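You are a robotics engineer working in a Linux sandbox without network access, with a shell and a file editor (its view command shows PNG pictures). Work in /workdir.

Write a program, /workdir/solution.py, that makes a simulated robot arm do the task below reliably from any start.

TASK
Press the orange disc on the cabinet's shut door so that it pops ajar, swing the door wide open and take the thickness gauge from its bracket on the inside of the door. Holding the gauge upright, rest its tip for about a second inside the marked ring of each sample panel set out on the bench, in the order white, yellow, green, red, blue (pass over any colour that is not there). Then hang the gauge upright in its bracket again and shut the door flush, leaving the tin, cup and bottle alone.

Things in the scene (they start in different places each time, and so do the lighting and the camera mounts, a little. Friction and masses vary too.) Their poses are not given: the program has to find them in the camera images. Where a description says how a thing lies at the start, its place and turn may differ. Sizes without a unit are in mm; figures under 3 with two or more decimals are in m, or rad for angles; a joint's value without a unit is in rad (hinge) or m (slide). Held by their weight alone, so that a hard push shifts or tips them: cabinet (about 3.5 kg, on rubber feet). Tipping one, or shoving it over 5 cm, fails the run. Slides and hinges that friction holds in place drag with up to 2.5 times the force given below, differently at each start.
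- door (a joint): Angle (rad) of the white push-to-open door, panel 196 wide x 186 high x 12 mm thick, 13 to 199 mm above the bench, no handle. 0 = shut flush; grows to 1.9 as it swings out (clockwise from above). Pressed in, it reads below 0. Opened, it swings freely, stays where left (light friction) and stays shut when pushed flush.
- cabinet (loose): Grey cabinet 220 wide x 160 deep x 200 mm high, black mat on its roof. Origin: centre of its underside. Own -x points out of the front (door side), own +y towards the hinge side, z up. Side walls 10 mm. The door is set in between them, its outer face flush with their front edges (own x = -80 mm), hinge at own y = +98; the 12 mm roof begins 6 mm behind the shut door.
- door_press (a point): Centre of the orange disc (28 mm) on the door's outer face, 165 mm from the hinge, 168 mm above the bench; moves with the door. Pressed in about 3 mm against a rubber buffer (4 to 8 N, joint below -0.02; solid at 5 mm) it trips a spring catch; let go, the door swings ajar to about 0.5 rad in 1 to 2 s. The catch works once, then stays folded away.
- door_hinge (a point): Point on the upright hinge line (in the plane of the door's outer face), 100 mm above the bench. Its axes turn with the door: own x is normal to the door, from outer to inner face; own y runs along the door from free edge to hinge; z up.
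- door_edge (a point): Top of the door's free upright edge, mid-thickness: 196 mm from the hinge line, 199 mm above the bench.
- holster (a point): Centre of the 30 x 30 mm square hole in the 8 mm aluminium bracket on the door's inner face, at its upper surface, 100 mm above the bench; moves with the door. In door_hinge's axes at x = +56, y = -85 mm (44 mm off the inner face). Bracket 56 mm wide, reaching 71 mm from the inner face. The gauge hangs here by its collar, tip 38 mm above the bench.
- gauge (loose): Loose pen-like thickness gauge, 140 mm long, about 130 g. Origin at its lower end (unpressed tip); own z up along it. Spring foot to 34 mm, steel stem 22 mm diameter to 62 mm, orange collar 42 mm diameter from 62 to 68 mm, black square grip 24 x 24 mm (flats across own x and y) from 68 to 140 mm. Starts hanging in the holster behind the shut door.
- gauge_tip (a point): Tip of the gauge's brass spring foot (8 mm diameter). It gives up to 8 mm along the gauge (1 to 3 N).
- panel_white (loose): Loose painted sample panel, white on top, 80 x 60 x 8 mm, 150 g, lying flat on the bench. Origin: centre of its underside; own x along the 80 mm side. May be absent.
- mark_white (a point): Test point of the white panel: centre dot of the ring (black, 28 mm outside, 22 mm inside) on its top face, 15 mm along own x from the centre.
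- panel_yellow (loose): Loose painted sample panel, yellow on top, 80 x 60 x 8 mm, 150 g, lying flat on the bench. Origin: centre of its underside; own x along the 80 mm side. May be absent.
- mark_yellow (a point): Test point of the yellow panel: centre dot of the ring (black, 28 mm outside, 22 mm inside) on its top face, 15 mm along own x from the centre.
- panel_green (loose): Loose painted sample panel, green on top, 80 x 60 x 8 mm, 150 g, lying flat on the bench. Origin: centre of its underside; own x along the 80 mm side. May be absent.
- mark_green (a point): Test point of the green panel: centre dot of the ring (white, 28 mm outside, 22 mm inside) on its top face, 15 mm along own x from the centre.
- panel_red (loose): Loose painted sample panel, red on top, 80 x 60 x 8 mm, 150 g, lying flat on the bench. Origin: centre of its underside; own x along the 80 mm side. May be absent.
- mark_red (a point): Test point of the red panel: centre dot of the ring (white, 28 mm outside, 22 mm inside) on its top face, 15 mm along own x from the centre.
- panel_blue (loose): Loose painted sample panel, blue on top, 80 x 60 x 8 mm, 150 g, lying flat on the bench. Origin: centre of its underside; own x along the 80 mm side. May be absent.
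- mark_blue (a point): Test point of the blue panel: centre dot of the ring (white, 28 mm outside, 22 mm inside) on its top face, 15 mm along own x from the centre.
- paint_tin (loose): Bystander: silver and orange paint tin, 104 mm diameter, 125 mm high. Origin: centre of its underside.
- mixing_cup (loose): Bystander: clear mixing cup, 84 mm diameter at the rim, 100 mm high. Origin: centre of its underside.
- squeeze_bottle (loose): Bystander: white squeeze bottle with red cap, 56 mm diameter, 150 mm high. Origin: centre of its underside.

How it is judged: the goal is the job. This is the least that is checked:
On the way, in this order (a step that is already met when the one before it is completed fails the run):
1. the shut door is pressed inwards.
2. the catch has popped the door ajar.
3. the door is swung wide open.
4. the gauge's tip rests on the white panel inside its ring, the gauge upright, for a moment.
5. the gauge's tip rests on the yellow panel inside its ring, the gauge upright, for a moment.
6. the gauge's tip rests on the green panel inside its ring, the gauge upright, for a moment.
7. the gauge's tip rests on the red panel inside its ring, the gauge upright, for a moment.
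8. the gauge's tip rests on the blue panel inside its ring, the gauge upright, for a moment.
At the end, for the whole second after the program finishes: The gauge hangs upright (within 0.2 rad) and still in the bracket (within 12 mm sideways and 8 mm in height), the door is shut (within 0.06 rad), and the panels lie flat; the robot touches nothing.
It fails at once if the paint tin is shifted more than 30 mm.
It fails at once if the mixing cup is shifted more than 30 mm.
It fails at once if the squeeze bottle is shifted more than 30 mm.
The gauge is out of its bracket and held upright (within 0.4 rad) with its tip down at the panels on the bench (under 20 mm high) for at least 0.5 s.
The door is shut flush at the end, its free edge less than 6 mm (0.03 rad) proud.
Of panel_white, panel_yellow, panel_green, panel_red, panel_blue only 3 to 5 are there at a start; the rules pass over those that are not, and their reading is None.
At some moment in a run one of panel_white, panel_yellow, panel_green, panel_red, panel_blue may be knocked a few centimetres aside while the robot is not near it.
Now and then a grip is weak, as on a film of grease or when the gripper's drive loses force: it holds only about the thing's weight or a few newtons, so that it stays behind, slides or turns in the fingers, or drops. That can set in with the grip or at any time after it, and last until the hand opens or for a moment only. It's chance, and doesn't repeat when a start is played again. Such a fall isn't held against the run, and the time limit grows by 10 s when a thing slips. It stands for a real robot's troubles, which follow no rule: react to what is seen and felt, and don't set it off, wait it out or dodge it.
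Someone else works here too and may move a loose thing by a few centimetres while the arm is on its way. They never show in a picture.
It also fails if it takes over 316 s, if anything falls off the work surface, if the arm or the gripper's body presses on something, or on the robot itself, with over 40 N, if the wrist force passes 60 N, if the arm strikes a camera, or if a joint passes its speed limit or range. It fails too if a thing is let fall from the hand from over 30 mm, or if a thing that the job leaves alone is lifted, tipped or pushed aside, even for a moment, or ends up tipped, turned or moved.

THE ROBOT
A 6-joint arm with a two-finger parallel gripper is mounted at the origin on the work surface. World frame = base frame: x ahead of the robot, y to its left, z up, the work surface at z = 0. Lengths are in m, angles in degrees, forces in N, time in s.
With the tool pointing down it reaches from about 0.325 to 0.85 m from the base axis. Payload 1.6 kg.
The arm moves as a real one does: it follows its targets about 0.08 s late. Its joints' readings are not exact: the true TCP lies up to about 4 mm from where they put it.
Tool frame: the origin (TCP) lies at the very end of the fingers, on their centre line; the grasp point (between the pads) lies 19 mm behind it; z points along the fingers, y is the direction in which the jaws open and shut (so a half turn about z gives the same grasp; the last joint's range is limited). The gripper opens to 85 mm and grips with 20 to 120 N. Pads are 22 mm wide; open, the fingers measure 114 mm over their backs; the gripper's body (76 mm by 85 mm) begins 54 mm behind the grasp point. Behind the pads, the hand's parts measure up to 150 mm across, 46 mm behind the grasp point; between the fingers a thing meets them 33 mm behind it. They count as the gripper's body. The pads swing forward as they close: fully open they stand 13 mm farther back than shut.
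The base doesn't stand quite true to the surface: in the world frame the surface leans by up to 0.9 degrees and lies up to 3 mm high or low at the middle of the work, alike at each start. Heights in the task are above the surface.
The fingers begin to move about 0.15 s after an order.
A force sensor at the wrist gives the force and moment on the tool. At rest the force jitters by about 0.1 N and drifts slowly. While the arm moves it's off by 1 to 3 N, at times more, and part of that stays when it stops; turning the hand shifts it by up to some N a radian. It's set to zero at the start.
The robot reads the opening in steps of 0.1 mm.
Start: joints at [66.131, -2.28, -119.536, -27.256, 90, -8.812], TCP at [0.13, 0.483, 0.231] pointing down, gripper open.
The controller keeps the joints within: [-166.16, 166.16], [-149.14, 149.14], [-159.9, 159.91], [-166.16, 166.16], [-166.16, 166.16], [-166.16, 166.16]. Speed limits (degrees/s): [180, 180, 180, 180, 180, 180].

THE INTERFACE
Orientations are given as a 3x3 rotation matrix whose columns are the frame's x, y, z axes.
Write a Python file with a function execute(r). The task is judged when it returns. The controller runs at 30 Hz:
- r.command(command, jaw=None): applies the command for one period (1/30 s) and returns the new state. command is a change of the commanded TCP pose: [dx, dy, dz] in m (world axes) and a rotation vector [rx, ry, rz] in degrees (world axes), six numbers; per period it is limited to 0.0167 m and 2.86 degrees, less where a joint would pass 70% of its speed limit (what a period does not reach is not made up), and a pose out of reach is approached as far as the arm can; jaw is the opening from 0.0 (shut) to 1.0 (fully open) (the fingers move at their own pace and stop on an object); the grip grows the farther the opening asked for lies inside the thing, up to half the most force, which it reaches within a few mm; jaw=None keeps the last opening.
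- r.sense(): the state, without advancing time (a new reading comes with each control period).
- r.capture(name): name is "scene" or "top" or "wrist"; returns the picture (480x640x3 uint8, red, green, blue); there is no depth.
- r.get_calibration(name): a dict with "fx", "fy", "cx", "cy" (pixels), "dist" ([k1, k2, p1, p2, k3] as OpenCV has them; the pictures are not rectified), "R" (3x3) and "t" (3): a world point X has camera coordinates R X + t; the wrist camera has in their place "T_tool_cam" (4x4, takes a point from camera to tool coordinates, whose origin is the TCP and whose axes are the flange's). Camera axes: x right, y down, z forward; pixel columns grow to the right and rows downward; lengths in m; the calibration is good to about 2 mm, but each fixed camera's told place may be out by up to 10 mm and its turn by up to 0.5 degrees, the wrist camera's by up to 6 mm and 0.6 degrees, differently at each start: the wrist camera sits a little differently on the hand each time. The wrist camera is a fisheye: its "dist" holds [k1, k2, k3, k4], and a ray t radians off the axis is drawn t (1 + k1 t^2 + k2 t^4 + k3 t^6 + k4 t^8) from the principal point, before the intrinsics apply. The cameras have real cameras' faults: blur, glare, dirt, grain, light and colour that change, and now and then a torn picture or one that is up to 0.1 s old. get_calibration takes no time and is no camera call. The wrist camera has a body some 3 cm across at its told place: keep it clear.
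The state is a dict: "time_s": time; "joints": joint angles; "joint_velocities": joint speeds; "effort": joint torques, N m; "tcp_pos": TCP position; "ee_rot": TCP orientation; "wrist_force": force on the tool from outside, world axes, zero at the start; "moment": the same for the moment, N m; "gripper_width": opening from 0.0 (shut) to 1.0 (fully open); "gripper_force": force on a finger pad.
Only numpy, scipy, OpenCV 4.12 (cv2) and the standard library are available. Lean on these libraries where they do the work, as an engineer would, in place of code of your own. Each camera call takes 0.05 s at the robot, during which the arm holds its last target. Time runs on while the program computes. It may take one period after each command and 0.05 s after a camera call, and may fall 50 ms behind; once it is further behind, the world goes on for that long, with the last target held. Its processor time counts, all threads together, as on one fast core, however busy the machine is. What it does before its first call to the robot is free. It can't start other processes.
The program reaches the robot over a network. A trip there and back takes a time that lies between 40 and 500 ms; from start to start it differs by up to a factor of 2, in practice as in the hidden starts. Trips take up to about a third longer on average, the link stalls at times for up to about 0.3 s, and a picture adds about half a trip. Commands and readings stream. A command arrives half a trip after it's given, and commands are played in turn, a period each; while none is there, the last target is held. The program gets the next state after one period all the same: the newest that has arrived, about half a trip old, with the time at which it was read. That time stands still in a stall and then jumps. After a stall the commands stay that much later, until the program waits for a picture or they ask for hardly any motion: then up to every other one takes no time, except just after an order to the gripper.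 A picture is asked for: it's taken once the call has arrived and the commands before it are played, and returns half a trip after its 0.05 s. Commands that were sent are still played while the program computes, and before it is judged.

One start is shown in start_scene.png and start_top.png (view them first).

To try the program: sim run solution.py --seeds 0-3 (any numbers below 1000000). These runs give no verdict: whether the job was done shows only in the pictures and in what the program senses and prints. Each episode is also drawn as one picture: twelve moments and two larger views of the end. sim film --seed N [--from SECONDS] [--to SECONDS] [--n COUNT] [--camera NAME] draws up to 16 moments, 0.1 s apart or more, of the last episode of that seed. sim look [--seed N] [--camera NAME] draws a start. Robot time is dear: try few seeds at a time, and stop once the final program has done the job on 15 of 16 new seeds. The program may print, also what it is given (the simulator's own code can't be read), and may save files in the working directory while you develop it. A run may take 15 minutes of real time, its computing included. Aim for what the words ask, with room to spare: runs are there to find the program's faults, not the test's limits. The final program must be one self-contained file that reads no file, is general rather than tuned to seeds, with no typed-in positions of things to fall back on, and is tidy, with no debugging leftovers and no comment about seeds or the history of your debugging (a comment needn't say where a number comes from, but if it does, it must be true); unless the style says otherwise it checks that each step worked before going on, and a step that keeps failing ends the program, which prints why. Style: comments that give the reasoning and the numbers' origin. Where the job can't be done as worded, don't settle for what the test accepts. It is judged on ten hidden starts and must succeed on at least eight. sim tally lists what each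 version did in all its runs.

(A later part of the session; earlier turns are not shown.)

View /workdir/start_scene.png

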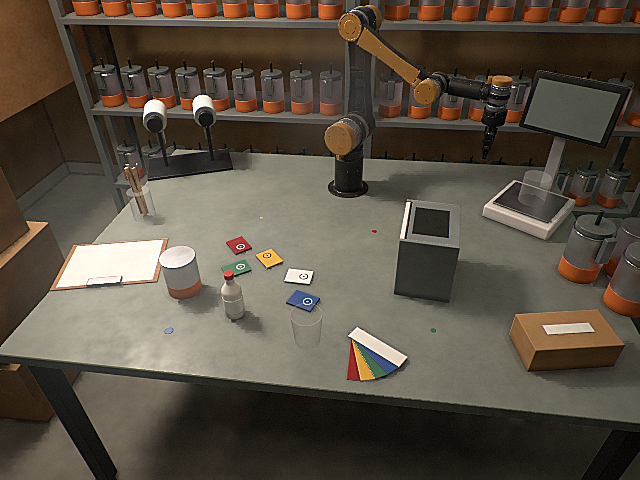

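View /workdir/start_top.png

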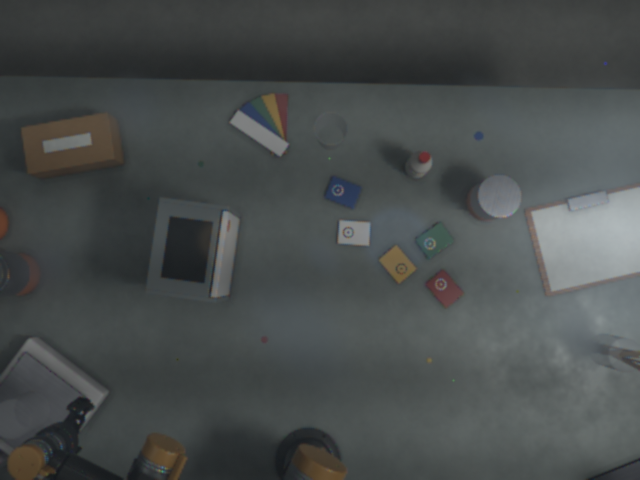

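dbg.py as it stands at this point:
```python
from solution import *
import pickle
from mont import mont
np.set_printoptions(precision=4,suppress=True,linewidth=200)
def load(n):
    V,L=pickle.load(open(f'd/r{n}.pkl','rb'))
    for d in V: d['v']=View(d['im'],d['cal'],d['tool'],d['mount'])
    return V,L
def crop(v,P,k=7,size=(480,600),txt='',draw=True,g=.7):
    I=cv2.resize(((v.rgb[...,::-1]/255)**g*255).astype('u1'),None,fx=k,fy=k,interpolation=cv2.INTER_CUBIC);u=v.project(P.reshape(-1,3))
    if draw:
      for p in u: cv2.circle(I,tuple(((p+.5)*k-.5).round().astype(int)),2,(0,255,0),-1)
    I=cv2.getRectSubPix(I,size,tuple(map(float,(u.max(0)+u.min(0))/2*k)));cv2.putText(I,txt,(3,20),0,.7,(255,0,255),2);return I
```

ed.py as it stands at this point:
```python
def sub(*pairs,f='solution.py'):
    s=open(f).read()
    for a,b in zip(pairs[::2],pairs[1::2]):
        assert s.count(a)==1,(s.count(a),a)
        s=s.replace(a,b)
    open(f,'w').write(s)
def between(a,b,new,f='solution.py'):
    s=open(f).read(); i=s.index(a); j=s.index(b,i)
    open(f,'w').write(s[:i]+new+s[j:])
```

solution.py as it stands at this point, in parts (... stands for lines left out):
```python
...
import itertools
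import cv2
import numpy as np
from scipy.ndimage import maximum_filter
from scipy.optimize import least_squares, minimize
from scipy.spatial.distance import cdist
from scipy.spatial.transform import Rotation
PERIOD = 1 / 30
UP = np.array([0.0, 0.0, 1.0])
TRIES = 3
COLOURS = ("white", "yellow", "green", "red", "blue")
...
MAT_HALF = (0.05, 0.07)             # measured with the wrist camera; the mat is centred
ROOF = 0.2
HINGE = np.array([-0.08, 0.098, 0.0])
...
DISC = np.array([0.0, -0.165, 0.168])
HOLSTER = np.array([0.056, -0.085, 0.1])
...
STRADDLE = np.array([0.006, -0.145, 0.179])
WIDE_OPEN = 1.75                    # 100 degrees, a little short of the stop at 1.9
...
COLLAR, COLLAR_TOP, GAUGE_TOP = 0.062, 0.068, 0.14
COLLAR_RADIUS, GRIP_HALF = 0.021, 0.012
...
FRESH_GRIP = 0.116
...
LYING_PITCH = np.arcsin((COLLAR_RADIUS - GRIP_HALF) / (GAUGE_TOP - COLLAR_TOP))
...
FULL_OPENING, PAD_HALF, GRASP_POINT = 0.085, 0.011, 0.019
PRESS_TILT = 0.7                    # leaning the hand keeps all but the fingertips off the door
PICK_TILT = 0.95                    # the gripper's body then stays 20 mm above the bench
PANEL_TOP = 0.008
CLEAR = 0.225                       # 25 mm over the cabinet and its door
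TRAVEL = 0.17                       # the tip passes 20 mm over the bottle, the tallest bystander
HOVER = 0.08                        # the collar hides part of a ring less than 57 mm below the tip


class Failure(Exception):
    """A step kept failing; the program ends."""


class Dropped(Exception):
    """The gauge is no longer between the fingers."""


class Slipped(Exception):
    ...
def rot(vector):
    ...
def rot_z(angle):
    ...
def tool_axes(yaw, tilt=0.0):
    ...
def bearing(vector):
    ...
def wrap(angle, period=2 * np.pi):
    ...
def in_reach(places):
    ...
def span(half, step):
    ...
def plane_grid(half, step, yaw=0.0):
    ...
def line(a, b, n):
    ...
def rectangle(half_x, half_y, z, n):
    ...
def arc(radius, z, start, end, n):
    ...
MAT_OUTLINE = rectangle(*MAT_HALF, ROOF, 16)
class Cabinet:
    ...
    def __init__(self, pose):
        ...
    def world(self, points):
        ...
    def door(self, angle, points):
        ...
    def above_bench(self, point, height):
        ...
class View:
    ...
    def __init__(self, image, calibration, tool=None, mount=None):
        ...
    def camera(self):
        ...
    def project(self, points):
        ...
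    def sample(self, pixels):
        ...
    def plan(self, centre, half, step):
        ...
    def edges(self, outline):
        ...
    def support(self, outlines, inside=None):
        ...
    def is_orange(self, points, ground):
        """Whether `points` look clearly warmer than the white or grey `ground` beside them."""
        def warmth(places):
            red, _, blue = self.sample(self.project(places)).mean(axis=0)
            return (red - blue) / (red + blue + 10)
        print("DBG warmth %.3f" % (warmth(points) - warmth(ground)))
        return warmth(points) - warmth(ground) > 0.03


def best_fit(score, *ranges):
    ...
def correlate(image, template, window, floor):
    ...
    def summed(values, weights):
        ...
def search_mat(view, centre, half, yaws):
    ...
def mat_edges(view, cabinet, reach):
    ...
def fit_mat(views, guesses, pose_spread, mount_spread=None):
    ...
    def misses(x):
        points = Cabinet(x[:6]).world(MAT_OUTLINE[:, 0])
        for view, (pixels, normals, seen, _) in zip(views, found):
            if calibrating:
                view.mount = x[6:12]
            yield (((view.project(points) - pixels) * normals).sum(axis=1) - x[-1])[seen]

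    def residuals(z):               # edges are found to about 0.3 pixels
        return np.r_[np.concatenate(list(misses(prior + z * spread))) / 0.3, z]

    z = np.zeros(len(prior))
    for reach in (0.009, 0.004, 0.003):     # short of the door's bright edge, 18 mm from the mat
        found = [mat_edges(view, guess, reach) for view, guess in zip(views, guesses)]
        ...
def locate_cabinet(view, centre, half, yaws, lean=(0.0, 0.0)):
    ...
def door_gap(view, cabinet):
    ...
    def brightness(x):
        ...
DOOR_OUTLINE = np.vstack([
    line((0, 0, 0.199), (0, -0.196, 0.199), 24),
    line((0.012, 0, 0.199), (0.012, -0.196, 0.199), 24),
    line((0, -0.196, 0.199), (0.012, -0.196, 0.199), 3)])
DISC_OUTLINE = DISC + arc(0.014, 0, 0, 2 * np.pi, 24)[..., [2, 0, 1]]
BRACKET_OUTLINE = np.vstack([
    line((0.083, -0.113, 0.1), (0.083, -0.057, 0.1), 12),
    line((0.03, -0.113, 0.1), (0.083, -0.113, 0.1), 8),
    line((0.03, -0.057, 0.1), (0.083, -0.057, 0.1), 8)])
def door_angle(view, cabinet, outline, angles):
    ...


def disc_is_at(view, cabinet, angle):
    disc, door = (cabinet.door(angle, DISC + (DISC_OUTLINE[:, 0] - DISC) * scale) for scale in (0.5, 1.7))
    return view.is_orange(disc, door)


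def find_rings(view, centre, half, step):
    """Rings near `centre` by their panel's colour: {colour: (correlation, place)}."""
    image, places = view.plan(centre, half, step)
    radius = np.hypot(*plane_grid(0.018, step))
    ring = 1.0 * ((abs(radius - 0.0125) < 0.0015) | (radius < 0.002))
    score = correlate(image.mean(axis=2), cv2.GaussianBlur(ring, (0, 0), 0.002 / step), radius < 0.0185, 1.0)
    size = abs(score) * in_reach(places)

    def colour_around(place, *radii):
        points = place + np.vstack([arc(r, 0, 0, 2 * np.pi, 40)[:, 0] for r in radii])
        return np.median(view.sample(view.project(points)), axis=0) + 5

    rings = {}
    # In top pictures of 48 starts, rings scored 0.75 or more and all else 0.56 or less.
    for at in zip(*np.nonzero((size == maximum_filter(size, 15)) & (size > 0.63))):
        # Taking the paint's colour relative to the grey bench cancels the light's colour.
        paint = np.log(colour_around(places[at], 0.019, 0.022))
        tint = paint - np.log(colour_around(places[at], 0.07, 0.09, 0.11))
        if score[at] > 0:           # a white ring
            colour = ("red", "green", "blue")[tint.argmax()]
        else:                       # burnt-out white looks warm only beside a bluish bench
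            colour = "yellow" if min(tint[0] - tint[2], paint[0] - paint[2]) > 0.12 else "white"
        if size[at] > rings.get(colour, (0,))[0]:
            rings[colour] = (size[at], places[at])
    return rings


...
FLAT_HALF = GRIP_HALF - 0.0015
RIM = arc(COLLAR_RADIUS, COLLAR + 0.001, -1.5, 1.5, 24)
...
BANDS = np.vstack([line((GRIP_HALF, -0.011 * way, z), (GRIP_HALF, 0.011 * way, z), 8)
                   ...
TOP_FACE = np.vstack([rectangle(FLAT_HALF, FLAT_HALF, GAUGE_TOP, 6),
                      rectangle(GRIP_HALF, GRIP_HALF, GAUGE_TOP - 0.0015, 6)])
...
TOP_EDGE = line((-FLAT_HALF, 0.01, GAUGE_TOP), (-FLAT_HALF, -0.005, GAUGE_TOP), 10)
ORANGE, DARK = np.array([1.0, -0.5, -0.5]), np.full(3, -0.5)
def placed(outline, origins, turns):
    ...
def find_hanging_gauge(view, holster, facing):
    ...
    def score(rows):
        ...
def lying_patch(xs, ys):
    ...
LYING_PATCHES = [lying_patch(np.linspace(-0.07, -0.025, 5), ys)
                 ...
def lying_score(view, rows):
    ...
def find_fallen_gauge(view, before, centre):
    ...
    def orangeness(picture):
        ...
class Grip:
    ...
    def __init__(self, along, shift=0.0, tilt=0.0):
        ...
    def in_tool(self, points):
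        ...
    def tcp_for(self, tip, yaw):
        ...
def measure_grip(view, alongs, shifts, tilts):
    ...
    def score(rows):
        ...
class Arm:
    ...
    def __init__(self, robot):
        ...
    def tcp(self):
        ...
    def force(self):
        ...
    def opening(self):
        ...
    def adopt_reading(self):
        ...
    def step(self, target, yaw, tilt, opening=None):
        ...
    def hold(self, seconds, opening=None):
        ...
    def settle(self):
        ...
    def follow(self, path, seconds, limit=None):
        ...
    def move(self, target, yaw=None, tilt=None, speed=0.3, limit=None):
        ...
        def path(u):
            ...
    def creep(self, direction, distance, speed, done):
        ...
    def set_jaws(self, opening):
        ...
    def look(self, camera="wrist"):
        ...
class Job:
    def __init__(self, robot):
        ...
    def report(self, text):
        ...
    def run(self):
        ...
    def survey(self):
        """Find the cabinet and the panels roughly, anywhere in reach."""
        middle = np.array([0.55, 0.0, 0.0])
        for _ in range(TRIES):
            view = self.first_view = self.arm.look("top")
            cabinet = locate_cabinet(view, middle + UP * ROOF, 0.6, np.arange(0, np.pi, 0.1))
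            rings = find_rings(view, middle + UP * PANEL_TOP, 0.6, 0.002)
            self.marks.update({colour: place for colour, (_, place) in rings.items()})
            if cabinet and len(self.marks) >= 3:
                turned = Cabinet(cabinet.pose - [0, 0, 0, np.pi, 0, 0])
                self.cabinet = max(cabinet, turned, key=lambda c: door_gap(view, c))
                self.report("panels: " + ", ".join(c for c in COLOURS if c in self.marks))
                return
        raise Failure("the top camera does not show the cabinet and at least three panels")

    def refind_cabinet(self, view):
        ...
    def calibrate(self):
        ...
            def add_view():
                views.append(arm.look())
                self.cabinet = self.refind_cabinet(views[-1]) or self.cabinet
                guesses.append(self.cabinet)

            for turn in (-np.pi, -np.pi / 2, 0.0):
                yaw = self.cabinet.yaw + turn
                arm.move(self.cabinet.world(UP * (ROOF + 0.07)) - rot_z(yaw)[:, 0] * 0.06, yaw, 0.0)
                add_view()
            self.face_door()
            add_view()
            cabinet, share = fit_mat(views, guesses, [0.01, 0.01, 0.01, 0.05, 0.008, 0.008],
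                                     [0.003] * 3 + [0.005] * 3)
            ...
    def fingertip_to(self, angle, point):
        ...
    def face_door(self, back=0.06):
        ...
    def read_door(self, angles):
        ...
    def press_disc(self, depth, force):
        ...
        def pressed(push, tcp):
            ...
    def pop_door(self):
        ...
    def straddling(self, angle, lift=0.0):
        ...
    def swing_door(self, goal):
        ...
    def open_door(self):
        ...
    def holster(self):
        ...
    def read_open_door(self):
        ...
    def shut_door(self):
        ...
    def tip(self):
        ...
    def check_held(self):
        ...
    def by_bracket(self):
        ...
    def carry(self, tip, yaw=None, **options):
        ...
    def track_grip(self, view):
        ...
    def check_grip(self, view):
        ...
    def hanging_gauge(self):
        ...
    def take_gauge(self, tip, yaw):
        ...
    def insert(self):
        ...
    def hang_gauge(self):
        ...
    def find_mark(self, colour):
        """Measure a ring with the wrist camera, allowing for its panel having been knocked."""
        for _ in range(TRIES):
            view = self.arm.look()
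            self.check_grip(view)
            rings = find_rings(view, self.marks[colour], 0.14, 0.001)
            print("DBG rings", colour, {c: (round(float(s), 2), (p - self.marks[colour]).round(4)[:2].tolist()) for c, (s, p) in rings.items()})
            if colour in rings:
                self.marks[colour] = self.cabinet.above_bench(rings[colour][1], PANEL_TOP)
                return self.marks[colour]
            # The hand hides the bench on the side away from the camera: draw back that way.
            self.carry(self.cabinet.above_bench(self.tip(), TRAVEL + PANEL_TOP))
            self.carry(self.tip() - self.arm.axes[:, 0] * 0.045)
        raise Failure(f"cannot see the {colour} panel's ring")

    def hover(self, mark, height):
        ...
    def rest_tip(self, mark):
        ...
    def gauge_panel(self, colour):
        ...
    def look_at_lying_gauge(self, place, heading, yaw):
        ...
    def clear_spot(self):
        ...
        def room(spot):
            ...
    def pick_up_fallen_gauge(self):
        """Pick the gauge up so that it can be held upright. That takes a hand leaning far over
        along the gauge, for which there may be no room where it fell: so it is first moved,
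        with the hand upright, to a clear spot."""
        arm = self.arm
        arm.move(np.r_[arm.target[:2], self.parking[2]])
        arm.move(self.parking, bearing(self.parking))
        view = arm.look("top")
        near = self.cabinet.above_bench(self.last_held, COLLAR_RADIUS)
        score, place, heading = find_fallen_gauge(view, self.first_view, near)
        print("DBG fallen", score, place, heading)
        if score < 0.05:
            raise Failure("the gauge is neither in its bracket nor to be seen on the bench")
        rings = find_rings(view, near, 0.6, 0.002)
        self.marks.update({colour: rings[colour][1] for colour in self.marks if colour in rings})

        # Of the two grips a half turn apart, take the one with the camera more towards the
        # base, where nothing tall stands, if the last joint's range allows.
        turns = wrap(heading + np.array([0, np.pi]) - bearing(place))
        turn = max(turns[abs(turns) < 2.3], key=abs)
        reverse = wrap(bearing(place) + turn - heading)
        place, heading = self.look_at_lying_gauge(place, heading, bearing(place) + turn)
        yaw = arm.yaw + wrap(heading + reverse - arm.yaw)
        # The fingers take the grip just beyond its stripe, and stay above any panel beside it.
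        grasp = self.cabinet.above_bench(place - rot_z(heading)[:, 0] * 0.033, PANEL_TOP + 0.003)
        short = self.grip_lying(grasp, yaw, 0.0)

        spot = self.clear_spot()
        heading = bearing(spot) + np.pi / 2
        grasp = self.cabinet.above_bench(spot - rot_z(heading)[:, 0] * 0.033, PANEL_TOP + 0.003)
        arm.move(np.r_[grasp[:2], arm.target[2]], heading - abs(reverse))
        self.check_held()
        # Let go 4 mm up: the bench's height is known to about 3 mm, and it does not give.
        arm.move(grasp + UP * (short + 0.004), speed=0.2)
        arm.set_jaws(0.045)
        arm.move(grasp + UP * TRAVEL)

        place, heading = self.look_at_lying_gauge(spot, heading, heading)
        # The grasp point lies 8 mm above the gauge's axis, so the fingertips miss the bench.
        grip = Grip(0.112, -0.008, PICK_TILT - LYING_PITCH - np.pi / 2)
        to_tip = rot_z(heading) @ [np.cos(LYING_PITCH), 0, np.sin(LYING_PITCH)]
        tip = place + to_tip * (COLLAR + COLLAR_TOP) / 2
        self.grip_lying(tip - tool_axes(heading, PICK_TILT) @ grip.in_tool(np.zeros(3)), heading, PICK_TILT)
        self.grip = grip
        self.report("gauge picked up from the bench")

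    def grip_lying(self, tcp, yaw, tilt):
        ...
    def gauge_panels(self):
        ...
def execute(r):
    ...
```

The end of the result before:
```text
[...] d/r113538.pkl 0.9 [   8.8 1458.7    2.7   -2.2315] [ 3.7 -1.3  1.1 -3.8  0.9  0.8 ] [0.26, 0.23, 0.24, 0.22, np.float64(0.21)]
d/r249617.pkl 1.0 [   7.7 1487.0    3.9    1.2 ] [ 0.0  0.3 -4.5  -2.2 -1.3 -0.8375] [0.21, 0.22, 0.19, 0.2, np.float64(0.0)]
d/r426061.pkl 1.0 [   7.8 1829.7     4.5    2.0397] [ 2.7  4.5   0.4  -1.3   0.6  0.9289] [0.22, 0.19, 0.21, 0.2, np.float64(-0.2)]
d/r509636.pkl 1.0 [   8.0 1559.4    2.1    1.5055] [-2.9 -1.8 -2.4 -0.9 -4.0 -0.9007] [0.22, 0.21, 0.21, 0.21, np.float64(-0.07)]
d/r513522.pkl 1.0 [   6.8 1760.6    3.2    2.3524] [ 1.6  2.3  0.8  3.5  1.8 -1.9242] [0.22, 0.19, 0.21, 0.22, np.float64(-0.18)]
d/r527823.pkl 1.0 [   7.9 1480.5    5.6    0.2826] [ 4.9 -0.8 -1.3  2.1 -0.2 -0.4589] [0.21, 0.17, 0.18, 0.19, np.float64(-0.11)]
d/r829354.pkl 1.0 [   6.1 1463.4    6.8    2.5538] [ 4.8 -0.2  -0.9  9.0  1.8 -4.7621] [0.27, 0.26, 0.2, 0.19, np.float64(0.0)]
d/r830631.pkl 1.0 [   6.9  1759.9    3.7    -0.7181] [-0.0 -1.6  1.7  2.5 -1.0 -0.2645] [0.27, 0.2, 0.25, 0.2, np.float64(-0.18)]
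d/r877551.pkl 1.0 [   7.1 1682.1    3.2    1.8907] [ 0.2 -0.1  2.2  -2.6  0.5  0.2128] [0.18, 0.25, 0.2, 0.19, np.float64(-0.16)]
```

```bash
cd /workdir; cat > a16.py <<'E'
from dbg import *
import glob
cv2.setNumThreads(1)
cal,sh,log=pickle.load(open('d/p2.pkl','rb'))
T=[View(cv2.imread(f'tops/{s}.png')[...,::-1],cal['top']) for s in range(48)]
W=[d for f in glob.glob('d/r*.pkl') for d in load(f[3:9])[0] if d['who']=='find_mark']
def peaks(v,c,half,step,rad,blur,floor):
    image,places=v.plan(c,half,step);r=np.hypot(*plane_grid(.022,step));ring=1.*((abs(r-.0125)<.0015)|(r<.002))
    s=abs(correlate(image.mean(2),cv2.GaussianBlur(ring,(0,0),blur/step),r<rad,floor))*in_reach(places)
    return np.sort(s[s==maximum_filter(s,15)])[::-1]
N=[len(find_rings(v,np.array([.55,0,.008]),.6,.002)) for v in T]
for rad,blur,floor in((.0185,.002,1),(.021,.002,1),(.021,.0025,1),(.021,.003,1),(.0185,.0028,1),(.021,.0025,2)):
    P=[peaks(v,np.array([.55,0,.008]),.6,.002,rad,blur,floor) for v in T]
    Q=[peaks(d['v'],np.r_[d['tool'][0][:2],.011],.14,.001,rad,blur,floor) for d in W[::2]]
    print(rad,blur,floor,np.sort([p[n-1] for p,n in zip(P,N)])[:3],np.sort([p[n] for p,n in zip(P,N)])[-3:],np.sort([q[0] for q in Q])[:4],np.sort([q[q<.7][0] for q in Q])[-4:])
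E
python a16.py
```

```text
0.0185 0.002 1 [0.6402 0.676  0.6908] [0.4827 0.4837 0.493 ] [0.7489 0.855  0.8687 0.8832] [0.4396 0.4415 0.4462 0.6195]
0.021 0.002 1 [0.7108 0.7223 0.7475] [0.5016 0.5042 0.5047] [0.6137 0.7841 0.8111 0.8901] [0.4823 0.6137 0.618  0.6945]
0.021 0.0025 1 [0.7375 0.7388 0.7659] [0.5327 0.5373 0.5483] [0.5687 0.7653 0.7686 0.8493] [0.5938 0.6674 0.6694 0.6797]
0.021 0.003 1 [0.7387 0.7552 0.7637] [0.5473 0.5655 0.5832] [0.5177 0.7177 0.7319 0.7997] [0.6187 0.6325 0.6396 0.6843]
0.0185 0.0028 1 [0.6499 0.678  0.6847] [0.5412 0.5535 0.5711] [0.6796 0.7791 0.8087 0.8105] [0.5701 0.6546 0.6796 0.6813]
0.021 0.0025 2 [0.7313 0.7321 0.7581] [0.4885 0.4906 0.4929] [0.5678 0.7634 0.767  0.8475] [0.5919 0.666  0.6675 0.6781]
```

```bash
cd /workdir; python - <<'E'
from ed import *
sub('def find_rings(view, centre, half, step):','def find_rings(view, centre, half, step, least):',
'''    """Rings near `centre` by their panel's colour: {colour: (correlation, place)}."""''',
'''    """The centres of the rings near `centre` that correlate better than `least`, by colour."""''',
'plane_grid(0.018, step))','plane_grid(0.022, step))','radius < 0.0185, 1.0','radius < 0.021, 1.0',
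'''    # In top pictures of 48 starts, rings scored 0.75 or more and all else 0.56 or less.
    for at in zip(*np.nonzero((size == maximum_filter(size, 15)) & (size > 0.63))):
''','''    peaks = zip(*np.nonzero((size == maximum_filter(size, 15)) & (size > least)))
    for at in sorted(peaks, key=lambda peak: -size[peak]):
''','''        if size[at] > rings.get(colour, (0,))[0]:
            rings[colour] = (size[at], places[at])
''','''        rings.setdefault(colour, places[at])
''','''            rings = find_rings(view, middle + UP * PANEL_TOP, 0.6, 0.002)
            self.marks.update({colour: place for colour, (_, place) in rings.items()})
''','''            self.marks.update(find_rings(view, middle + UP * PANEL_TOP, 0.6, 0.002, RING_FROM_TOP))
''','self.marks[colour], 0.14, 0.001)','self.marks[colour], 0.14, 0.001, RING_FROM_WRIST)',
'above_bench(rings[colour][1], PANEL_TOP)','above_bench(rings[colour], PANEL_TOP)',
'find_rings(view, near, 0.6, 0.002)','find_rings(view, near, 0.6, 0.002, RING_FROM_TOP)','rings[colour][1] for','rings[colour] for',
'''

class Failure''','''
# Least correlation for a ring. Measured from the top: rings 0.71 or more, all else 0.51 or
# less. From the wrist a ring in full view reaches about 0.9.
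RING_FROM_TOP, RING_FROM_WRIST = 0.61, 0.72


class Failure''','''# edges are found to about 0.3 pixels''','''# edges scatter by 0.2 pixels, and neighbours err alike''','/ 0.3, z]','/ 0.5, z]')
s=open('solution.py').read()
open('solution_dbg.py','w').write(s)
open('solution.py','w').write(''.join(l for l in s.splitlines(True) if 'print("DBG' not in l))
E
cat solution.py
```

```text
"""Open the push-to-open cabinet, gauge the sample panels, put the gauge back, shut the door.

The top camera only says roughly where things are (it may be 2 cm out). Everything the hand
touches is measured again with the wrist camera, whose mounting error is first calibrated on
the black mat on the cabinet's roof. Contacts are found with the wrist force sensor.

Units are m, rad, N and s. Sizes come from the task's description unless marked as measured.
"""
import itertools

import cv2
import numpy as np
from scipy.ndimage import maximum_filter
from scipy.optimize import least_squares, minimize
from scipy.spatial.distance import cdist
from scipy.spatial.transform import Rotation

PERIOD = 1 / 30
UP = np.array([0.0, 0.0, 1.0])
TRIES = 3
COLOURS = ("white", "yellow", "green", "red", "blue")

# Cabinet, in its own axes.
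MAT_HALF = (0.05, 0.07)             # measured with the wrist camera; the mat is centred
ROOF = 0.2
HINGE = np.array([-0.08, 0.098, 0.0])

# Door, in the hinge's axes, with heights above the bench.
DISC = np.array([0.0, -0.165, 0.168])
HOLSTER = np.array([0.056, -0.085, 0.1])
# The fingers straddle the door's top 20 mm, far enough out to miss the gauge's bracket.
STRADDLE = np.array([0.006, -0.145, 0.179])
WIDE_OPEN = 1.75                    # 100 degrees, a little short of the stop at 1.9

# Gauge, in heights above its tip.
COLLAR, COLLAR_TOP, GAUGE_TOP = 0.062, 0.068, 0.14
COLLAR_RADIUS, GRIP_HALF = 0.021, 0.012
# With the grasp point here the whole pad lies on the grip, the gauge's top stays 9 mm short
# of the palm, and at the bracket the gripper's body stays 9 mm above the door.
FRESH_GRIP = 0.116
# Lying on its collar and the end of its grip, the gauge points its tip up by this much.
LYING_PITCH = np.arcsin((COLLAR_RADIUS - GRIP_HALF) / (GAUGE_TOP - COLLAR_TOP))

# Hand.
FULL_OPENING, PAD_HALF, GRASP_POINT = 0.085, 0.011, 0.019
PRESS_TILT = 0.7                    # leaning the hand keeps all but the fingertips off the door
PICK_TILT = 0.95                    # the gripper's body then stays 20 mm above the bench
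PANEL_TOP = 0.008
CLEAR = 0.225                       # 25 mm over the cabinet and its door
TRAVEL = 0.17                       # the tip passes 20 mm over the bottle, the tallest bystander
HOVER = 0.08                        # the collar hides part of a ring less than 57 mm below the tip

# Least correlation for a ring. Measured from the top: rings 0.71 or more, all else 0.51 or
# less. From the wrist a ring in full view reaches about 0.9.
RING_FROM_TOP, RING_FROM_WRIST = 0.61, 0.72


class Failure(Exception):
    """A step kept failing; the program ends."""


class Dropped(Exception):
    """The gauge is no longer between the fingers."""


class Slipped(Exception):
    """The gauge has moved so far in the fingers that it needs a new grip."""


# ---------------------------------------------------------------- geometry

def rot(vector):
    return Rotation.from_rotvec(vector).as_matrix()


def rot_z(angle):
    return rot(UP * angle)


def tool_axes(yaw, tilt=0.0):
    """Hand pointing down with its camera towards `yaw`; `tilt` swings the fingers that way."""
    return rot_z(yaw) @ rot([0, -tilt, 0]) @ np.diag([1.0, -1.0, -1.0])


def bearing(vector):
    return np.arctan2(vector[1], vector[0])


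def wrap(angle, period=2 * np.pi):
    return (angle + period / 2) % period - period / 2


def in_reach(places):
    """Ahead of the arm and within its working ring, with 3 cm to spare for the cameras' error."""
    radius = np.hypot(places[..., 0], places[..., 1])
    return (radius > 0.295) & (radius < 0.88) & (places[..., 0] > 0.1)


def span(half, step):
    n = round(half / step)
    return np.arange(-n, n + 1) * step


def plane_grid(half, step, yaw=0.0):
    """Coordinates of a square picture's pixels in axes turned by `yaw`."""
    x, y = np.meshgrid(span(half, step), span(half, step))
    return x * np.cos(yaw) + y * np.sin(yaw), y * np.cos(yaw) - x * np.sin(yaw)


# An outline is an array (point, 2, 3): points on a thing's edges, each with a second point
# 1 mm farther along the edge, which gives the edge's direction in a picture.

def line(a, b, n):
    a, b = np.array(a, float), np.array(b, float)
    points = a + np.linspace(0.1, 0.9, n)[:, None] * (b - a)
    return np.stack([points, points + 0.001 * (b - a) / np.linalg.norm(b - a)], axis=1)


def rectangle(half_x, half_y, z, n):
    corners = [(half_x * i, half_y * j, z) for i, j in ((1, -1), (1, 1), (-1, 1), (-1, -1))]
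    return np.vstack([line(corners[k], corners[(k + 1) % 4], n) for k in range(4)])


def arc(radius, z, start, end, n):
    a = np.linspace(start, end, n)[:, None] + [0, 0.001 / radius]
    return np.stack([radius * np.cos(a), radius * np.sin(a), z + 0 * a], axis=-1)


MAT_OUTLINE = rectangle(*MAT_HALF, ROOF, 16)


class Cabinet:
    """The cabinet's pose: x, y, z, yaw and the bench's lean about x and y."""

    def __init__(self, pose):
        self.pose = np.array(pose, float)
        self.origin, self.yaw = self.pose[:3], self.pose[3]
        self.axes = rot([*self.pose[4:6], 0]) @ rot_z(self.yaw)

    def world(self, points):
        return self.origin + points @ self.axes.T

    def door(self, angle, points):
        """World position of points given in the hinge's axes, with the door at `angle`."""
        return self.world(HINGE + np.asarray(points) @ rot_z(-angle).T)

    def above_bench(self, point, height):
        """The point `height` above the bench, which is the plane the cabinet stands on."""
        normal = self.axes[:, 2]
        return point + UP * (height - (point - self.origin) @ normal / normal[2])


# ---------------------------------------------------------------- vision

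class View:
    """A picture and the camera that took it. `tool` is the hand's pose for the wrist camera,
    `mount` the correction (shift and turn, tool axes) to that camera's told place."""

    def __init__(self, image, calibration, tool=None, mount=None):
        self.rgb = image.astype(np.float32)
        self.smooth = cv2.GaussianBlur(self.rgb, (0, 0), 0.7)
        self.calibration, self.tool, self.mount = calibration, tool, mount

    def camera(self):
        if self.tool is None:
            axes = np.asarray(self.calibration["R"]).T
            return -axes @ self.calibration["t"], axes
        (p, R), T = self.tool, np.asarray(self.calibration["T_tool_cam"])
        return p + R @ (T[:3, 3] + self.mount[:3]), R @ rot(self.mount[3:]) @ T[:3, :3]

    def project(self, points):
        c = self.calibration
        place, axes = self.camera()
        local = ((points - place) @ axes).reshape(-1, 1, 3)
        K = np.array([[c["fx"], 0, c["cx"]], [0, c["fy"], c["cy"]], [0, 0, 1]])
        flat = local[..., :2] / np.maximum(local[..., 2:], 1e-4)
        if self.tool is None:       # the fixed cameras' told distortion is zero
            pixels = flat * [c["fx"], c["fy"]] + [c["cx"], c["cy"]]
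        else:
            pixels = cv2.fisheye.distortPoints(flat, K, np.asarray(c["dist"], float))
        return pixels.reshape(*points.shape[:-1], 2)

    def sample(self, pixels):
        flat = pixels.reshape(-1, *pixels.shape[-2:]).astype(np.float32)
        colours = cv2.remap(self.smooth, flat, None, cv2.INTER_CUBIC,
                            borderMode=cv2.BORDER_REPLICATE)
        return colours.reshape(*pixels.shape[:-1], 3)

    def plan(self, centre, half, step):
        """The level plane through `centre` as seen from straight above, and its pixels' places."""
        x, y = plane_grid(half, step)
        places = centre + np.dstack([x, y, 0 * x])
        return self.sample(self.project(places)), places

    def edges(self, outline):
        """Pixels of an outline, and the unit normals to it there."""
        pixels = self.project(outline)
        normals = (pixels[..., 1, ::-1] - pixels[..., 0, ::-1]) * [-1, 1]
        return pixels[..., 0, :], normals / (np.linalg.norm(normals, axis=-1, keepdims=True) + 1e-9)

    def support(self, outlines, inside=None):
        """How well outlines lie on the picture's edges. Glossy parts may be lighter or darker
        than their ground, so any step in colour counts, unless `inside` says in which colour
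        the side to the outline's left (from above) stands out. The root keeps one strong edge
        from outvoting many faint ones."""
        pixels, normals = self.edges(outlines)
        step = self.sample(pixels - 0.8 * normals) - self.sample(pixels + 0.8 * normals)
        size = np.linalg.norm(step, axis=-1) if inside is None else step @ inside
        return np.sqrt(np.maximum(size, 0)).mean(axis=-1)

    def is_orange(self, points, ground):
        """Whether `points` look clearly warmer than the white or grey `ground` beside them."""
        def warmth(places):
            red, _, blue = self.sample(self.project(places)).mean(axis=0)
            return (red - blue) / (red + blue + 10)
        return warmth(points) - warmth(ground) > 0.03


def best_fit(score, *ranges):
    """Maximise score(rows of figures) on a grid, then between the grid's points; a range of one
    value stays fixed. Returns the figures and their score over the grid's median (the contrast)."""
    grid = np.array(list(itertools.product(*ranges)))
    scores = np.concatenate([score(part) for part in np.array_split(grid, len(grid) // 2000 + 1)])
    start = grid[scores.argmax()]
    steps = np.array([row * (r[1] - r[0]) for row, r in zip(np.eye(len(ranges)), ranges) if len(r) > 1])
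    simplex = np.vstack([np.zeros(len(steps)), np.eye(len(steps)) / 2])
    fit = minimize(lambda z: -score((start + z @ steps)[None])[0], simplex[0], method="Nelder-Mead",
                   options={"initial_simplex": simplex, "maxfev": 30 * len(steps)})
    return start + fit.x @ steps, -fit.fun / np.median(scores)


def correlate(image, template, window, floor):
    """Normalised correlation over the template's `window`. Where the picture varies by less
    than `floor` it counts as blank."""
    def summed(values, weights):
        return cv2.filter2D(values, -1, weights.astype(np.float32), borderType=cv2.BORDER_REPLICATE)

    mean = window / window.sum()
    pattern = (template - template[window].mean()) / template[window].std() * mean
    image = image - image.mean()
    variance = np.maximum(summed(image ** 2, mean) - summed(image, mean) ** 2, 0)
    return summed(image, pattern) / np.sqrt(variance + floor ** 2)


def search_mat(view, centre, half, yaws):
    """Centre and yaw of the best match for a dark mat on a lighter roof. Only a band along its
    edge is compared, as the mat may shine and the open doorway beside it is as dark."""
    step = 0.004
    image, places = view.plan(centre, half, step)
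    image = np.log(np.maximum(image.mean(axis=2), 0) + 10)
    image = np.tanh((image - cv2.GaussianBlur(image, (0, 0), 2.5)) / 0.03)
    reachable, matches = in_reach(places), []
    for yaw in yaws:
        x, y = plane_grid(0.1, step, yaw)
        outside = np.maximum(abs(x) - MAT_HALF[0], abs(y) - MAT_HALF[1])
        score = correlate(image, np.tanh(outside / 0.003), abs(outside) < 0.01, 0.3) * reachable
        at = np.unravel_index(score.argmax(), score.shape)
        matches.append((score[at], places[at], yaw))
    return max(matches, key=lambda match: match[0])[1:]


def mat_edges(view, cabinet, reach):
    """Steps from mat to roof within `reach` of where the model has them: their pixels,
    their normals, which of them were seen, and how many should have been."""
    outline = cabinet.world(MAT_OUTLINE)
    pixels, normals = view.edges(outline)
    centre = view.project(cabinet.world(UP * ROOF))
    normals *= np.sign(((pixels - centre) * normals).sum(axis=1))[:, None]
    scale = view.calibration["fx"] / np.linalg.norm(view.camera()[0] - cabinet.world(UP * ROOF))
    trials = pixels[:, None] + span(reach * scale, 0.1)[:, None] * normals[:, None]
    rise = (view.sample(trials + 0.7 * normals[:, None])
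            - view.sample(trials - 0.7 * normals[:, None])).mean(axis=2)
    exposed = np.ones(len(pixels), bool)
    if view.tool is not None:       # the fingers hide what lies behind the pads' near side
        place, (tcp, axes) = view.camera()[0], view.tool
        eye, rays = (place - tcp) @ axes, (outline[:, 0] - place) @ axes
        exposed = eye[0] - rays[:, 0] * eye[2] / rays[:, 2] > PAD_HALF + 0.004
    edges = trials[np.arange(len(trials)), rise.argmax(axis=1)]
    return edges, normals, exposed & (rise.max(axis=1) > 3), exposed.sum()


def fit_mat(views, guesses, pose_spread, mount_spread=None):
    """Fit the cabinet's pose, and the wrist camera's mount if that is given a spread, to the
    mat's edges. `guesses` holds a rough cabinet for each view. The spreads say how far each
    figure is expected to be from the first guess and the present mount.
    Returns the cabinet and the smallest share of edge points that fit in any one view."""
    calibrating = mount_spread is not None
    # The last figure is how far light bleeds over the edge, in pixels.
    prior = np.r_[guesses[0].pose, views[0].mount if calibrating else [], 0.0]
    spread = np.r_[pose_spread, mount_spread if calibrating else [], 0.5]

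    def misses(x):
        points = Cabinet(x[:6]).world(MAT_OUTLINE[:, 0])
        for view, (pixels, normals, seen, _) in zip(views, found):
            if calibrating:
                view.mount = x[6:12]
            yield (((view.project(points) - pixels) * normals).sum(axis=1) - x[-1])[seen]

    def residuals(z):               # edges scatter by 0.2 pixels, and neighbours err alike
        return np.r_[np.concatenate(list(misses(prior + z * spread))) / 0.5, z]

    z = np.zeros(len(prior))
    for reach in (0.009, 0.004, 0.003):     # short of the door's bright edge, 18 mm from the mat
        found = [mat_edges(view, guess, reach) for view, guess in zip(views, guesses)]
        z = least_squares(residuals, z, loss="soft_l1", max_nfev=15).x
        x = prior + z * spread
        list(misses(x))                     # leaves the views with the fitted mount
        guesses = [Cabinet(x[:6])] * len(views)
    return guesses[0], min((abs(miss) < 0.8).sum() / max(due, 30)
                           for miss, (*_, due) in zip(misses(x), found))


def locate_cabinet(view, centre, half, yaws, lean=(0.0, 0.0)):
    """The cabinet in one view, given its roof's height (that of `centre`), or None."""
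    middle, yaw = search_mat(view, centre, half, yaws)
    pose = np.r_[middle - rot([*lean, 0]) @ UP * ROOF, yaw, lean]
    cabinet, share = fit_mat([view], [Cabinet(pose)], [0.01, 0.01, 1e-5, 0.1, 1e-5, 1e-5])
    return cabinet if share > 0.6 else None


def door_gap(view, cabinet):
    """Contrast of the shut door's top with the dark gap behind it, which tells the front from the back."""
    def brightness(x):
        points = line((x, -0.09, ROOF), (x, 0.09, ROOF), 30)[:, 0]
        return view.sample(view.project(cabinet.world(points))).mean()
    return brightness(-0.074) - brightness(-0.065)
< truncated lines 327-809 >
....face_door(0.08)
            self.read_door(np.arange(-0.03, 0.9, 0.005))
            if self.angle < 0.015:  # half of what counts as flush
                self.report(f"door shut ({self.angle:.3f} rad)")
                return
        raise Failure("the door does not stay shut")

    # -- the gauge

    def tip(self):
        return self.arm.target + self.arm.axes @ self.grip.in_tool(np.zeros(3))

    def check_held(self):
        if self.arm.opening < 1.5 * GRIP_HALF:
            raise Dropped
        self.last_held = self.arm.target

    def by_bracket(self):
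        return np.linalg.norm((self.last_held - self.holster())[:2]) < 0.05

    def carry(self, tip, yaw=None, **options):
        """Move the upright gauge's tip to a point."""
        yaw = self.arm.yaw if yaw is None else yaw
        done = self.arm.move(self.grip.tcp_for(tip, yaw), yaw, self.grip.tilt, **options)
        self.check_held()
        return done

    def track_grip(self, view):
        """Follow the gauge if it has moved in the fingers. A slide of 3 mm or a turn of
        0.025 rad moves the collar by 1 mm as the camera sees it; two pictures must agree."""
        grip = self.grip
        for confirming in (False, True):
            view = self.arm.look() if confirming else view
            self.check_held()
            seen, contrast = measure_grip(view, [grip.along], grip.shift + span(0.016, 0.0005), [grip.tilt])
            if abs(seen.shift - grip.shift) < 0.001:
                return
        # From the gauge's top meeting the palm to its leaving the pads.
        self.grip, _ = measure_grip(view, FRESH_GRIP + np.arange(-0.009, 0.042, 0.0015),
                                    [grip.shift], span(0.3, 0.02))
        self.report(f"gauge moved in the fingers: {1000 * (self.grip.along - FRESH_GRIP):.0f} mm down, "
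                    f"turned {self.grip.tilt:.2f} rad")

    def check_grip(self, view):
        """Small moves are made up for; a larger one means that the grip cannot be trusted."""
        self.track_grip(view)
        if abs(self.grip.along - FRESH_GRIP) > 0.007 or abs(self.grip.tilt) > 0.07:
            raise Slipped

    def hanging_gauge(self):
        """Look down on the bracket: the gauge's tip and yaw, or None if it is not there."""
        arm = self.arm
        arm.hold(PERIOD, 0.055)
        arm.move(self.holster() + UP * 0.11, self.cabinet.yaw - self.angle, 0.0)
        for _ in range(2):
            found = find_hanging_gauge(arm.look(), self.holster(), arm.yaw)
            if found:
                return found
        return None

    def take_gauge(self, tip, yaw):
        """Grip the gauge square on its flats (the pads would jam on its corners rather than
        turn it) and draw it out of the bracket."""
        arm, grip = self.arm, Grip(FRESH_GRIP)
        arm.move(grip.tcp_for(tip + UP * 0.055, yaw), yaw)
        arm.set_jaws(0.045)
        if not arm.move(grip.tcp_for(tip, yaw), speed=0.06, limit=8):
            raise Dropped
        arm.set_jaws(0.01)
        self.check_held()
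        # While the collar still rests on the bracket, only the shift across the pads is unknown.
        self.grip, _ = measure_grip(arm.look(), [FRESH_GRIP], span(0.008, 0.0005), [0.0])
        # Checked just over the hole, where a sliding gauge drops back in.
        self.carry(self.tip() + UP * (COLLAR + 0.015), speed=0.08)
        self.check_grip(arm.look())
        self.carry(self.cabinet.above_bench(self.tip(), CLEAR))
        self.report("gauge taken")

    def insert(self):
        """Lower the gauge into the hole until its collar lands. The stem's shoulder catches on
        the hole's edge when more than 4 mm out, and the tip when more than 11 mm. The doubtful
        direction is across the pads, so that is where the hole is then felt for."""
        arm = self.arm
        for probe in (0.0, 0.005, -0.005, 0.012, -0.012):
            seat = self.cabinet.door(self.angle, HOLSTER + [probe, 0, -COLLAR])
            self.carry(np.r_[seat[:2], self.tip()[2]], speed=0.05)
            if self.carry(seat + UP * 0.007, speed=0.025, limit=4.5):
                arm.creep(-UP, 0.012, 0.005, lambda push, tcp: push > 1.2)
            short = (arm.tcp - self.grip.tcp_for(seat, arm.yaw))[2]
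            # Back to the height at which the contact was felt, or clear of what blocks the way.
            arm.move(np.r_[arm.target[:2], arm.tcp[2] + (0.0005 if short < 0.012 else 0.013)])
            if short < 0.012:
                return True
        return False

    def hang_gauge(self):
        arm = self.arm
        for attempt in range(TRIES):
            if attempt or np.linalg.norm((self.tip() - self.holster())[:2]) > 0.015:
                self.read_open_door()
                self.check_held()
                self.carry(self.cabinet.above_bench(self.holster(), CLEAR), self.cabinet.yaw - self.angle)
            if abs(self.grip.tilt) < 0.5:       # a gauge from the bench is not seen from above
                self.carry(self.holster() + UP * 0.045)
                self.track_grip(arm.look())
            self.carry(self.holster() + UP * 0.012)
            if self.insert():
                arm.set_jaws(0.045)
                self.grip = None
                arm.move(self.cabinet.above_bench(arm.target, CLEAR))
                return
        raise Failure("the gauge does not go into its bracket")

    # -- the panels

    def find_mark(self, colour):
        """Measure a ring with the wrist camera, allowing for its panel having been knocked."""
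        for _ in range(TRIES):
            view = self.arm.look()
            self.check_grip(view)
            rings = find_rings(view, self.marks[colour], 0.14, 0.001, RING_FROM_WRIST)
            if colour in rings:
                self.marks[colour] = self.cabinet.above_bench(rings[colour], PANEL_TOP)
                return self.marks[colour]
            # The hand hides the bench on the side away from the camera: draw back that way.
            self.carry(self.cabinet.above_bench(self.tip(), TRAVEL + PANEL_TOP))
            self.carry(self.tip() - self.arm.axes[:, 0] * 0.045)
        raise Failure(f"cannot see the {colour} panel's ring")

    def hover(self, mark, height):
        """Across at the present height, then down: never slanting through a bystander."""
        if np.linalg.norm((mark - self.tip())[:2]) > 0.02:
            self.carry(np.r_[mark[:2], self.tip()[2]], bearing(mark))
        self.carry(mark + UP * height)

    def rest_tip(self, mark):
        """Rest the tip on a mark for a second; returns whether the foot's spring was felt."""
        arm = self.arm
        if not self.carry(mark + UP * 0.012, speed=0.08, limit=5):
            return False
        arm.settle()
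        free = arm.hold(0.1)
        if not arm.creep(-UP, 0.024, 0.008, lambda push, tcp: push > 0.8):
            return False
        # The foot starts to give at 1 N; 3 mm on from there it is near the middle of its travel.
        arm.move(np.r_[arm.target[:2], arm.tcp[2] - 0.003])
        load = (arm.hold(1.0) - free)[2]
        return load > 0.7

    def gauge_panel(self, colour):
        self.marks[colour] = self.cabinet.above_bench(self.marks[colour], PANEL_TOP)
        self.hover(self.marks[colour], TRAVEL)
        mark = self.find_mark(colour)
        for _ in range(TRIES + 2):
            self.hover(mark, HOVER)
            aim = self.find_mark(colour)
            if np.linalg.norm(aim - self.tip() + UP * HOVER) > 0.01:
                mark = aim          # the panel was moved on the way down
                continue
            felt = self.rest_tip(aim)
            self.carry(aim + UP * HOVER)
            mark = self.find_mark(colour)
            if felt and np.linalg.norm(mark - aim) < 0.004:
                self.report(f"{colour} panel gauged")
                return
        raise Failure(f"the tip does not come to rest in the {colour} ring")

    # -- a fallen gauge

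    def look_at_lying_gauge(self, place, heading, yaw):
        """Collar and heading of the lying gauge, from the wrist camera straight above it."""
        arm = self.arm
        above = place - rot_z(yaw)[:, 0] * 0.075    # the camera sits 75 mm from the hand's axis
        arm.move(self.cabinet.above_bench(above, arm.target[2]), yaw, 0.0)
        arm.move(self.cabinet.above_bench(above, TRAVEL))
        view = arm.look()
        x, y, z = self.cabinet.above_bench(place, COLLAR_RADIUS)
        pose, _ = best_fit(lambda rows: lying_score(view, rows) + 0.01, x + span(0.036, 0.003),
                           y + span(0.036, 0.003), [z], heading + span(0.32, 0.08))
        if lying_score(view, pose[None])[0] < 0.05:
            raise Dropped
        return pose[:3], pose[3]

    def clear_spot(self):
        """Where to lay the gauge, tip pointing round the base, for the leaning hand to reach
        it: near the base (bystanders stand farther out), away from panels, door and cabinet."""
        marks = np.array(list(self.marks.values()))
        walls = np.vstack([self.cabinet.door(self.angle, DOOR_OUTLINE[:, 0]), self.holster(),
                           self.cabinet.world(rectangle(0.08, 0.11, 0, 6)[:, 0])])

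        def room(spot):
            forward = rot_z(bearing(spot) + np.pi / 2)[:, 0]
            gauge, hand = (spot + np.linspace(back, 0.07, 12)[:, None] * forward for back in (-0.09, -0.25))
            # A panel reaches 63 mm from its mark, the hand 75 mm from its middle.
            return min(cdist(gauge[:, :2], marks[:, :2]).min() - 0.063 - 2 * GRIP_HALF,
                       cdist(hand[:, :2], walls[:, :2]).min() - 0.075)

        # Of the spots with 2 cm to spare, the one closest in front of the base.
        spots = [rot_z(angle)[:, 0] * radius for angle in span(0.8, 0.05)
                 for radius in np.arange(0.4, 0.56, 0.025)]
        return max(spots, key=lambda spot: (min(room(spot), 0.02), -np.hypot(spot[0], 1.5 * spot[1])))

    def pick_up_fallen_gauge(self):
        """Pick the gauge up so that it can be held upright. That takes a hand leaning far over
        along the gauge, for which there may be no room where it fell: so it is first moved,
        with the hand upright, to a clear spot."""
        arm = self.arm
        arm.move(np.r_[arm.target[:2], self.parking[2]])
        arm.move(self.parking, bearing(self.parking))
        view = arm.look("top")
        near = self.cabinet.above_bench(self.last_held, COLLAR_RADIUS)
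        score, place, heading = find_fallen_gauge(view, self.first_view, near)
        if score < 0.05:
            raise Failure("the gauge is neither in its bracket nor to be seen on the bench")
        rings = find_rings(view, near, 0.6, 0.002, RING_FROM_TOP)
        self.marks.update({colour: rings[colour] for colour in self.marks if colour in rings})

        # Of the two grips a half turn apart, take the one with the camera more towards the
        # base, where nothing tall stands, if the last joint's range allows.
        turns = wrap(heading + np.array([0, np.pi]) - bearing(place))
        turn = max(turns[abs(turns) < 2.3], key=abs)
        reverse = wrap(bearing(place) + turn - heading)
        place, heading = self.look_at_lying_gauge(place, heading, bearing(place) + turn)
        yaw = arm.yaw + wrap(heading + reverse - arm.yaw)
        # The fingers take the grip just beyond its stripe, and stay above any panel beside it.
        grasp = self.cabinet.above_bench(place - rot_z(heading)[:, 0] * 0.033, PANEL_TOP + 0.003)
        short = self.grip_lying(grasp, yaw, 0.0)

        spot = self.clear_spot()
        heading = bearing(spot) + np.pi / 2
        grasp = self.cabinet.above_bench(spot - rot_z(heading)[:, 0] * 0.033, PANEL_TOP + 0.003)
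        arm.move(np.r_[grasp[:2], arm.target[2]], heading - abs(reverse))
        self.check_held()
        # Let go 4 mm up: the bench's height is known to about 3 mm, and it does not give.
        arm.move(grasp + UP * (short + 0.004), speed=0.2)
        arm.set_jaws(0.045)
        arm.move(grasp + UP * TRAVEL)

        place, heading = self.look_at_lying_gauge(spot, heading, heading)
        # The grasp point lies 8 mm above the gauge's axis, so the fingertips miss the bench.
        grip = Grip(0.112, -0.008, PICK_TILT - LYING_PITCH - np.pi / 2)
        to_tip = rot_z(heading) @ [np.cos(LYING_PITCH), 0, np.sin(LYING_PITCH)]
        tip = place + to_tip * (COLLAR + COLLAR_TOP) / 2
        self.grip_lying(tip - tool_axes(heading, PICK_TILT) @ grip.in_tool(np.zeros(3)), heading, PICK_TILT)
        self.grip = grip
        self.report("gauge picked up from the bench")

    def grip_lying(self, tcp, yaw, tilt):
        """Come straight down on the lying gauge, grip it and lift it above everything. Returns
        how far short of `tcp` the fingers were stopped."""
        arm = self.arm
        arm.move(np.r_[tcp[:2], arm.target[2]], yaw, tilt)
        arm.set_jaws(0.045)
        arm.move(tcp + UP * 0.03, speed=0.2, limit=6)
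        touched = arm.creep(-UP, 0.03, 0.012, lambda push, _: push > 2)
        short = arm.tcp[2] + 0.002 - tcp[2] if touched else 0.0
        arm.move(tcp + UP * short)
        arm.set_jaws(0.01)
        arm.move(self.cabinet.above_bench(tcp, CLEAR + 0.02), speed=0.2)
        self.check_held()
        return short

    def gauge_panels(self):
        """Take the gauge round the panels and hang it up. After a slip it is hung up and
        gripped afresh, as the bracket is the one place where it stays upright by itself; after
        a drop it is first fetched from the bench. Work goes on at the panel that was next."""
        waiting = [colour for colour in COLOURS if colour in self.marks]
        self.last_held = self.holster()
        for _ in range(5 * TRIES):
            try:
                if self.grip:
                    self.hang_gauge()
                elif not (found := self.by_bracket() and self.hanging_gauge()):
                    self.pick_up_fallen_gauge()
                elif waiting:
                    self.take_gauge(*found)
                    while waiting:
                        self.gauge_panel(waiting[0])
                        self.carry(self.marks[waiting.pop(0)] + UP * TRAVEL)
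                else:
                    self.report("gauge hangs in its bracket")
                    return
            except Slipped:
                self.report("hanging the gauge up for a new grip")
            except Dropped:
                self.report("the gauge is not in the hand")
                self.grip = None
                self.arm.set_jaws(0.045)
                if self.by_bracket():
                    self.read_open_door()   # the falling gauge may have struck it
        raise Failure("the gauge keeps slipping out of the grip")


def execute(r):
    cv2.setNumThreads(1)            # all threads' time counts, and these pictures are small
    job = Job(r)
    try:
        job.run()
        job.report("done")
    except Failure as reason:
        job.report(f"stopped: {reason}")
```

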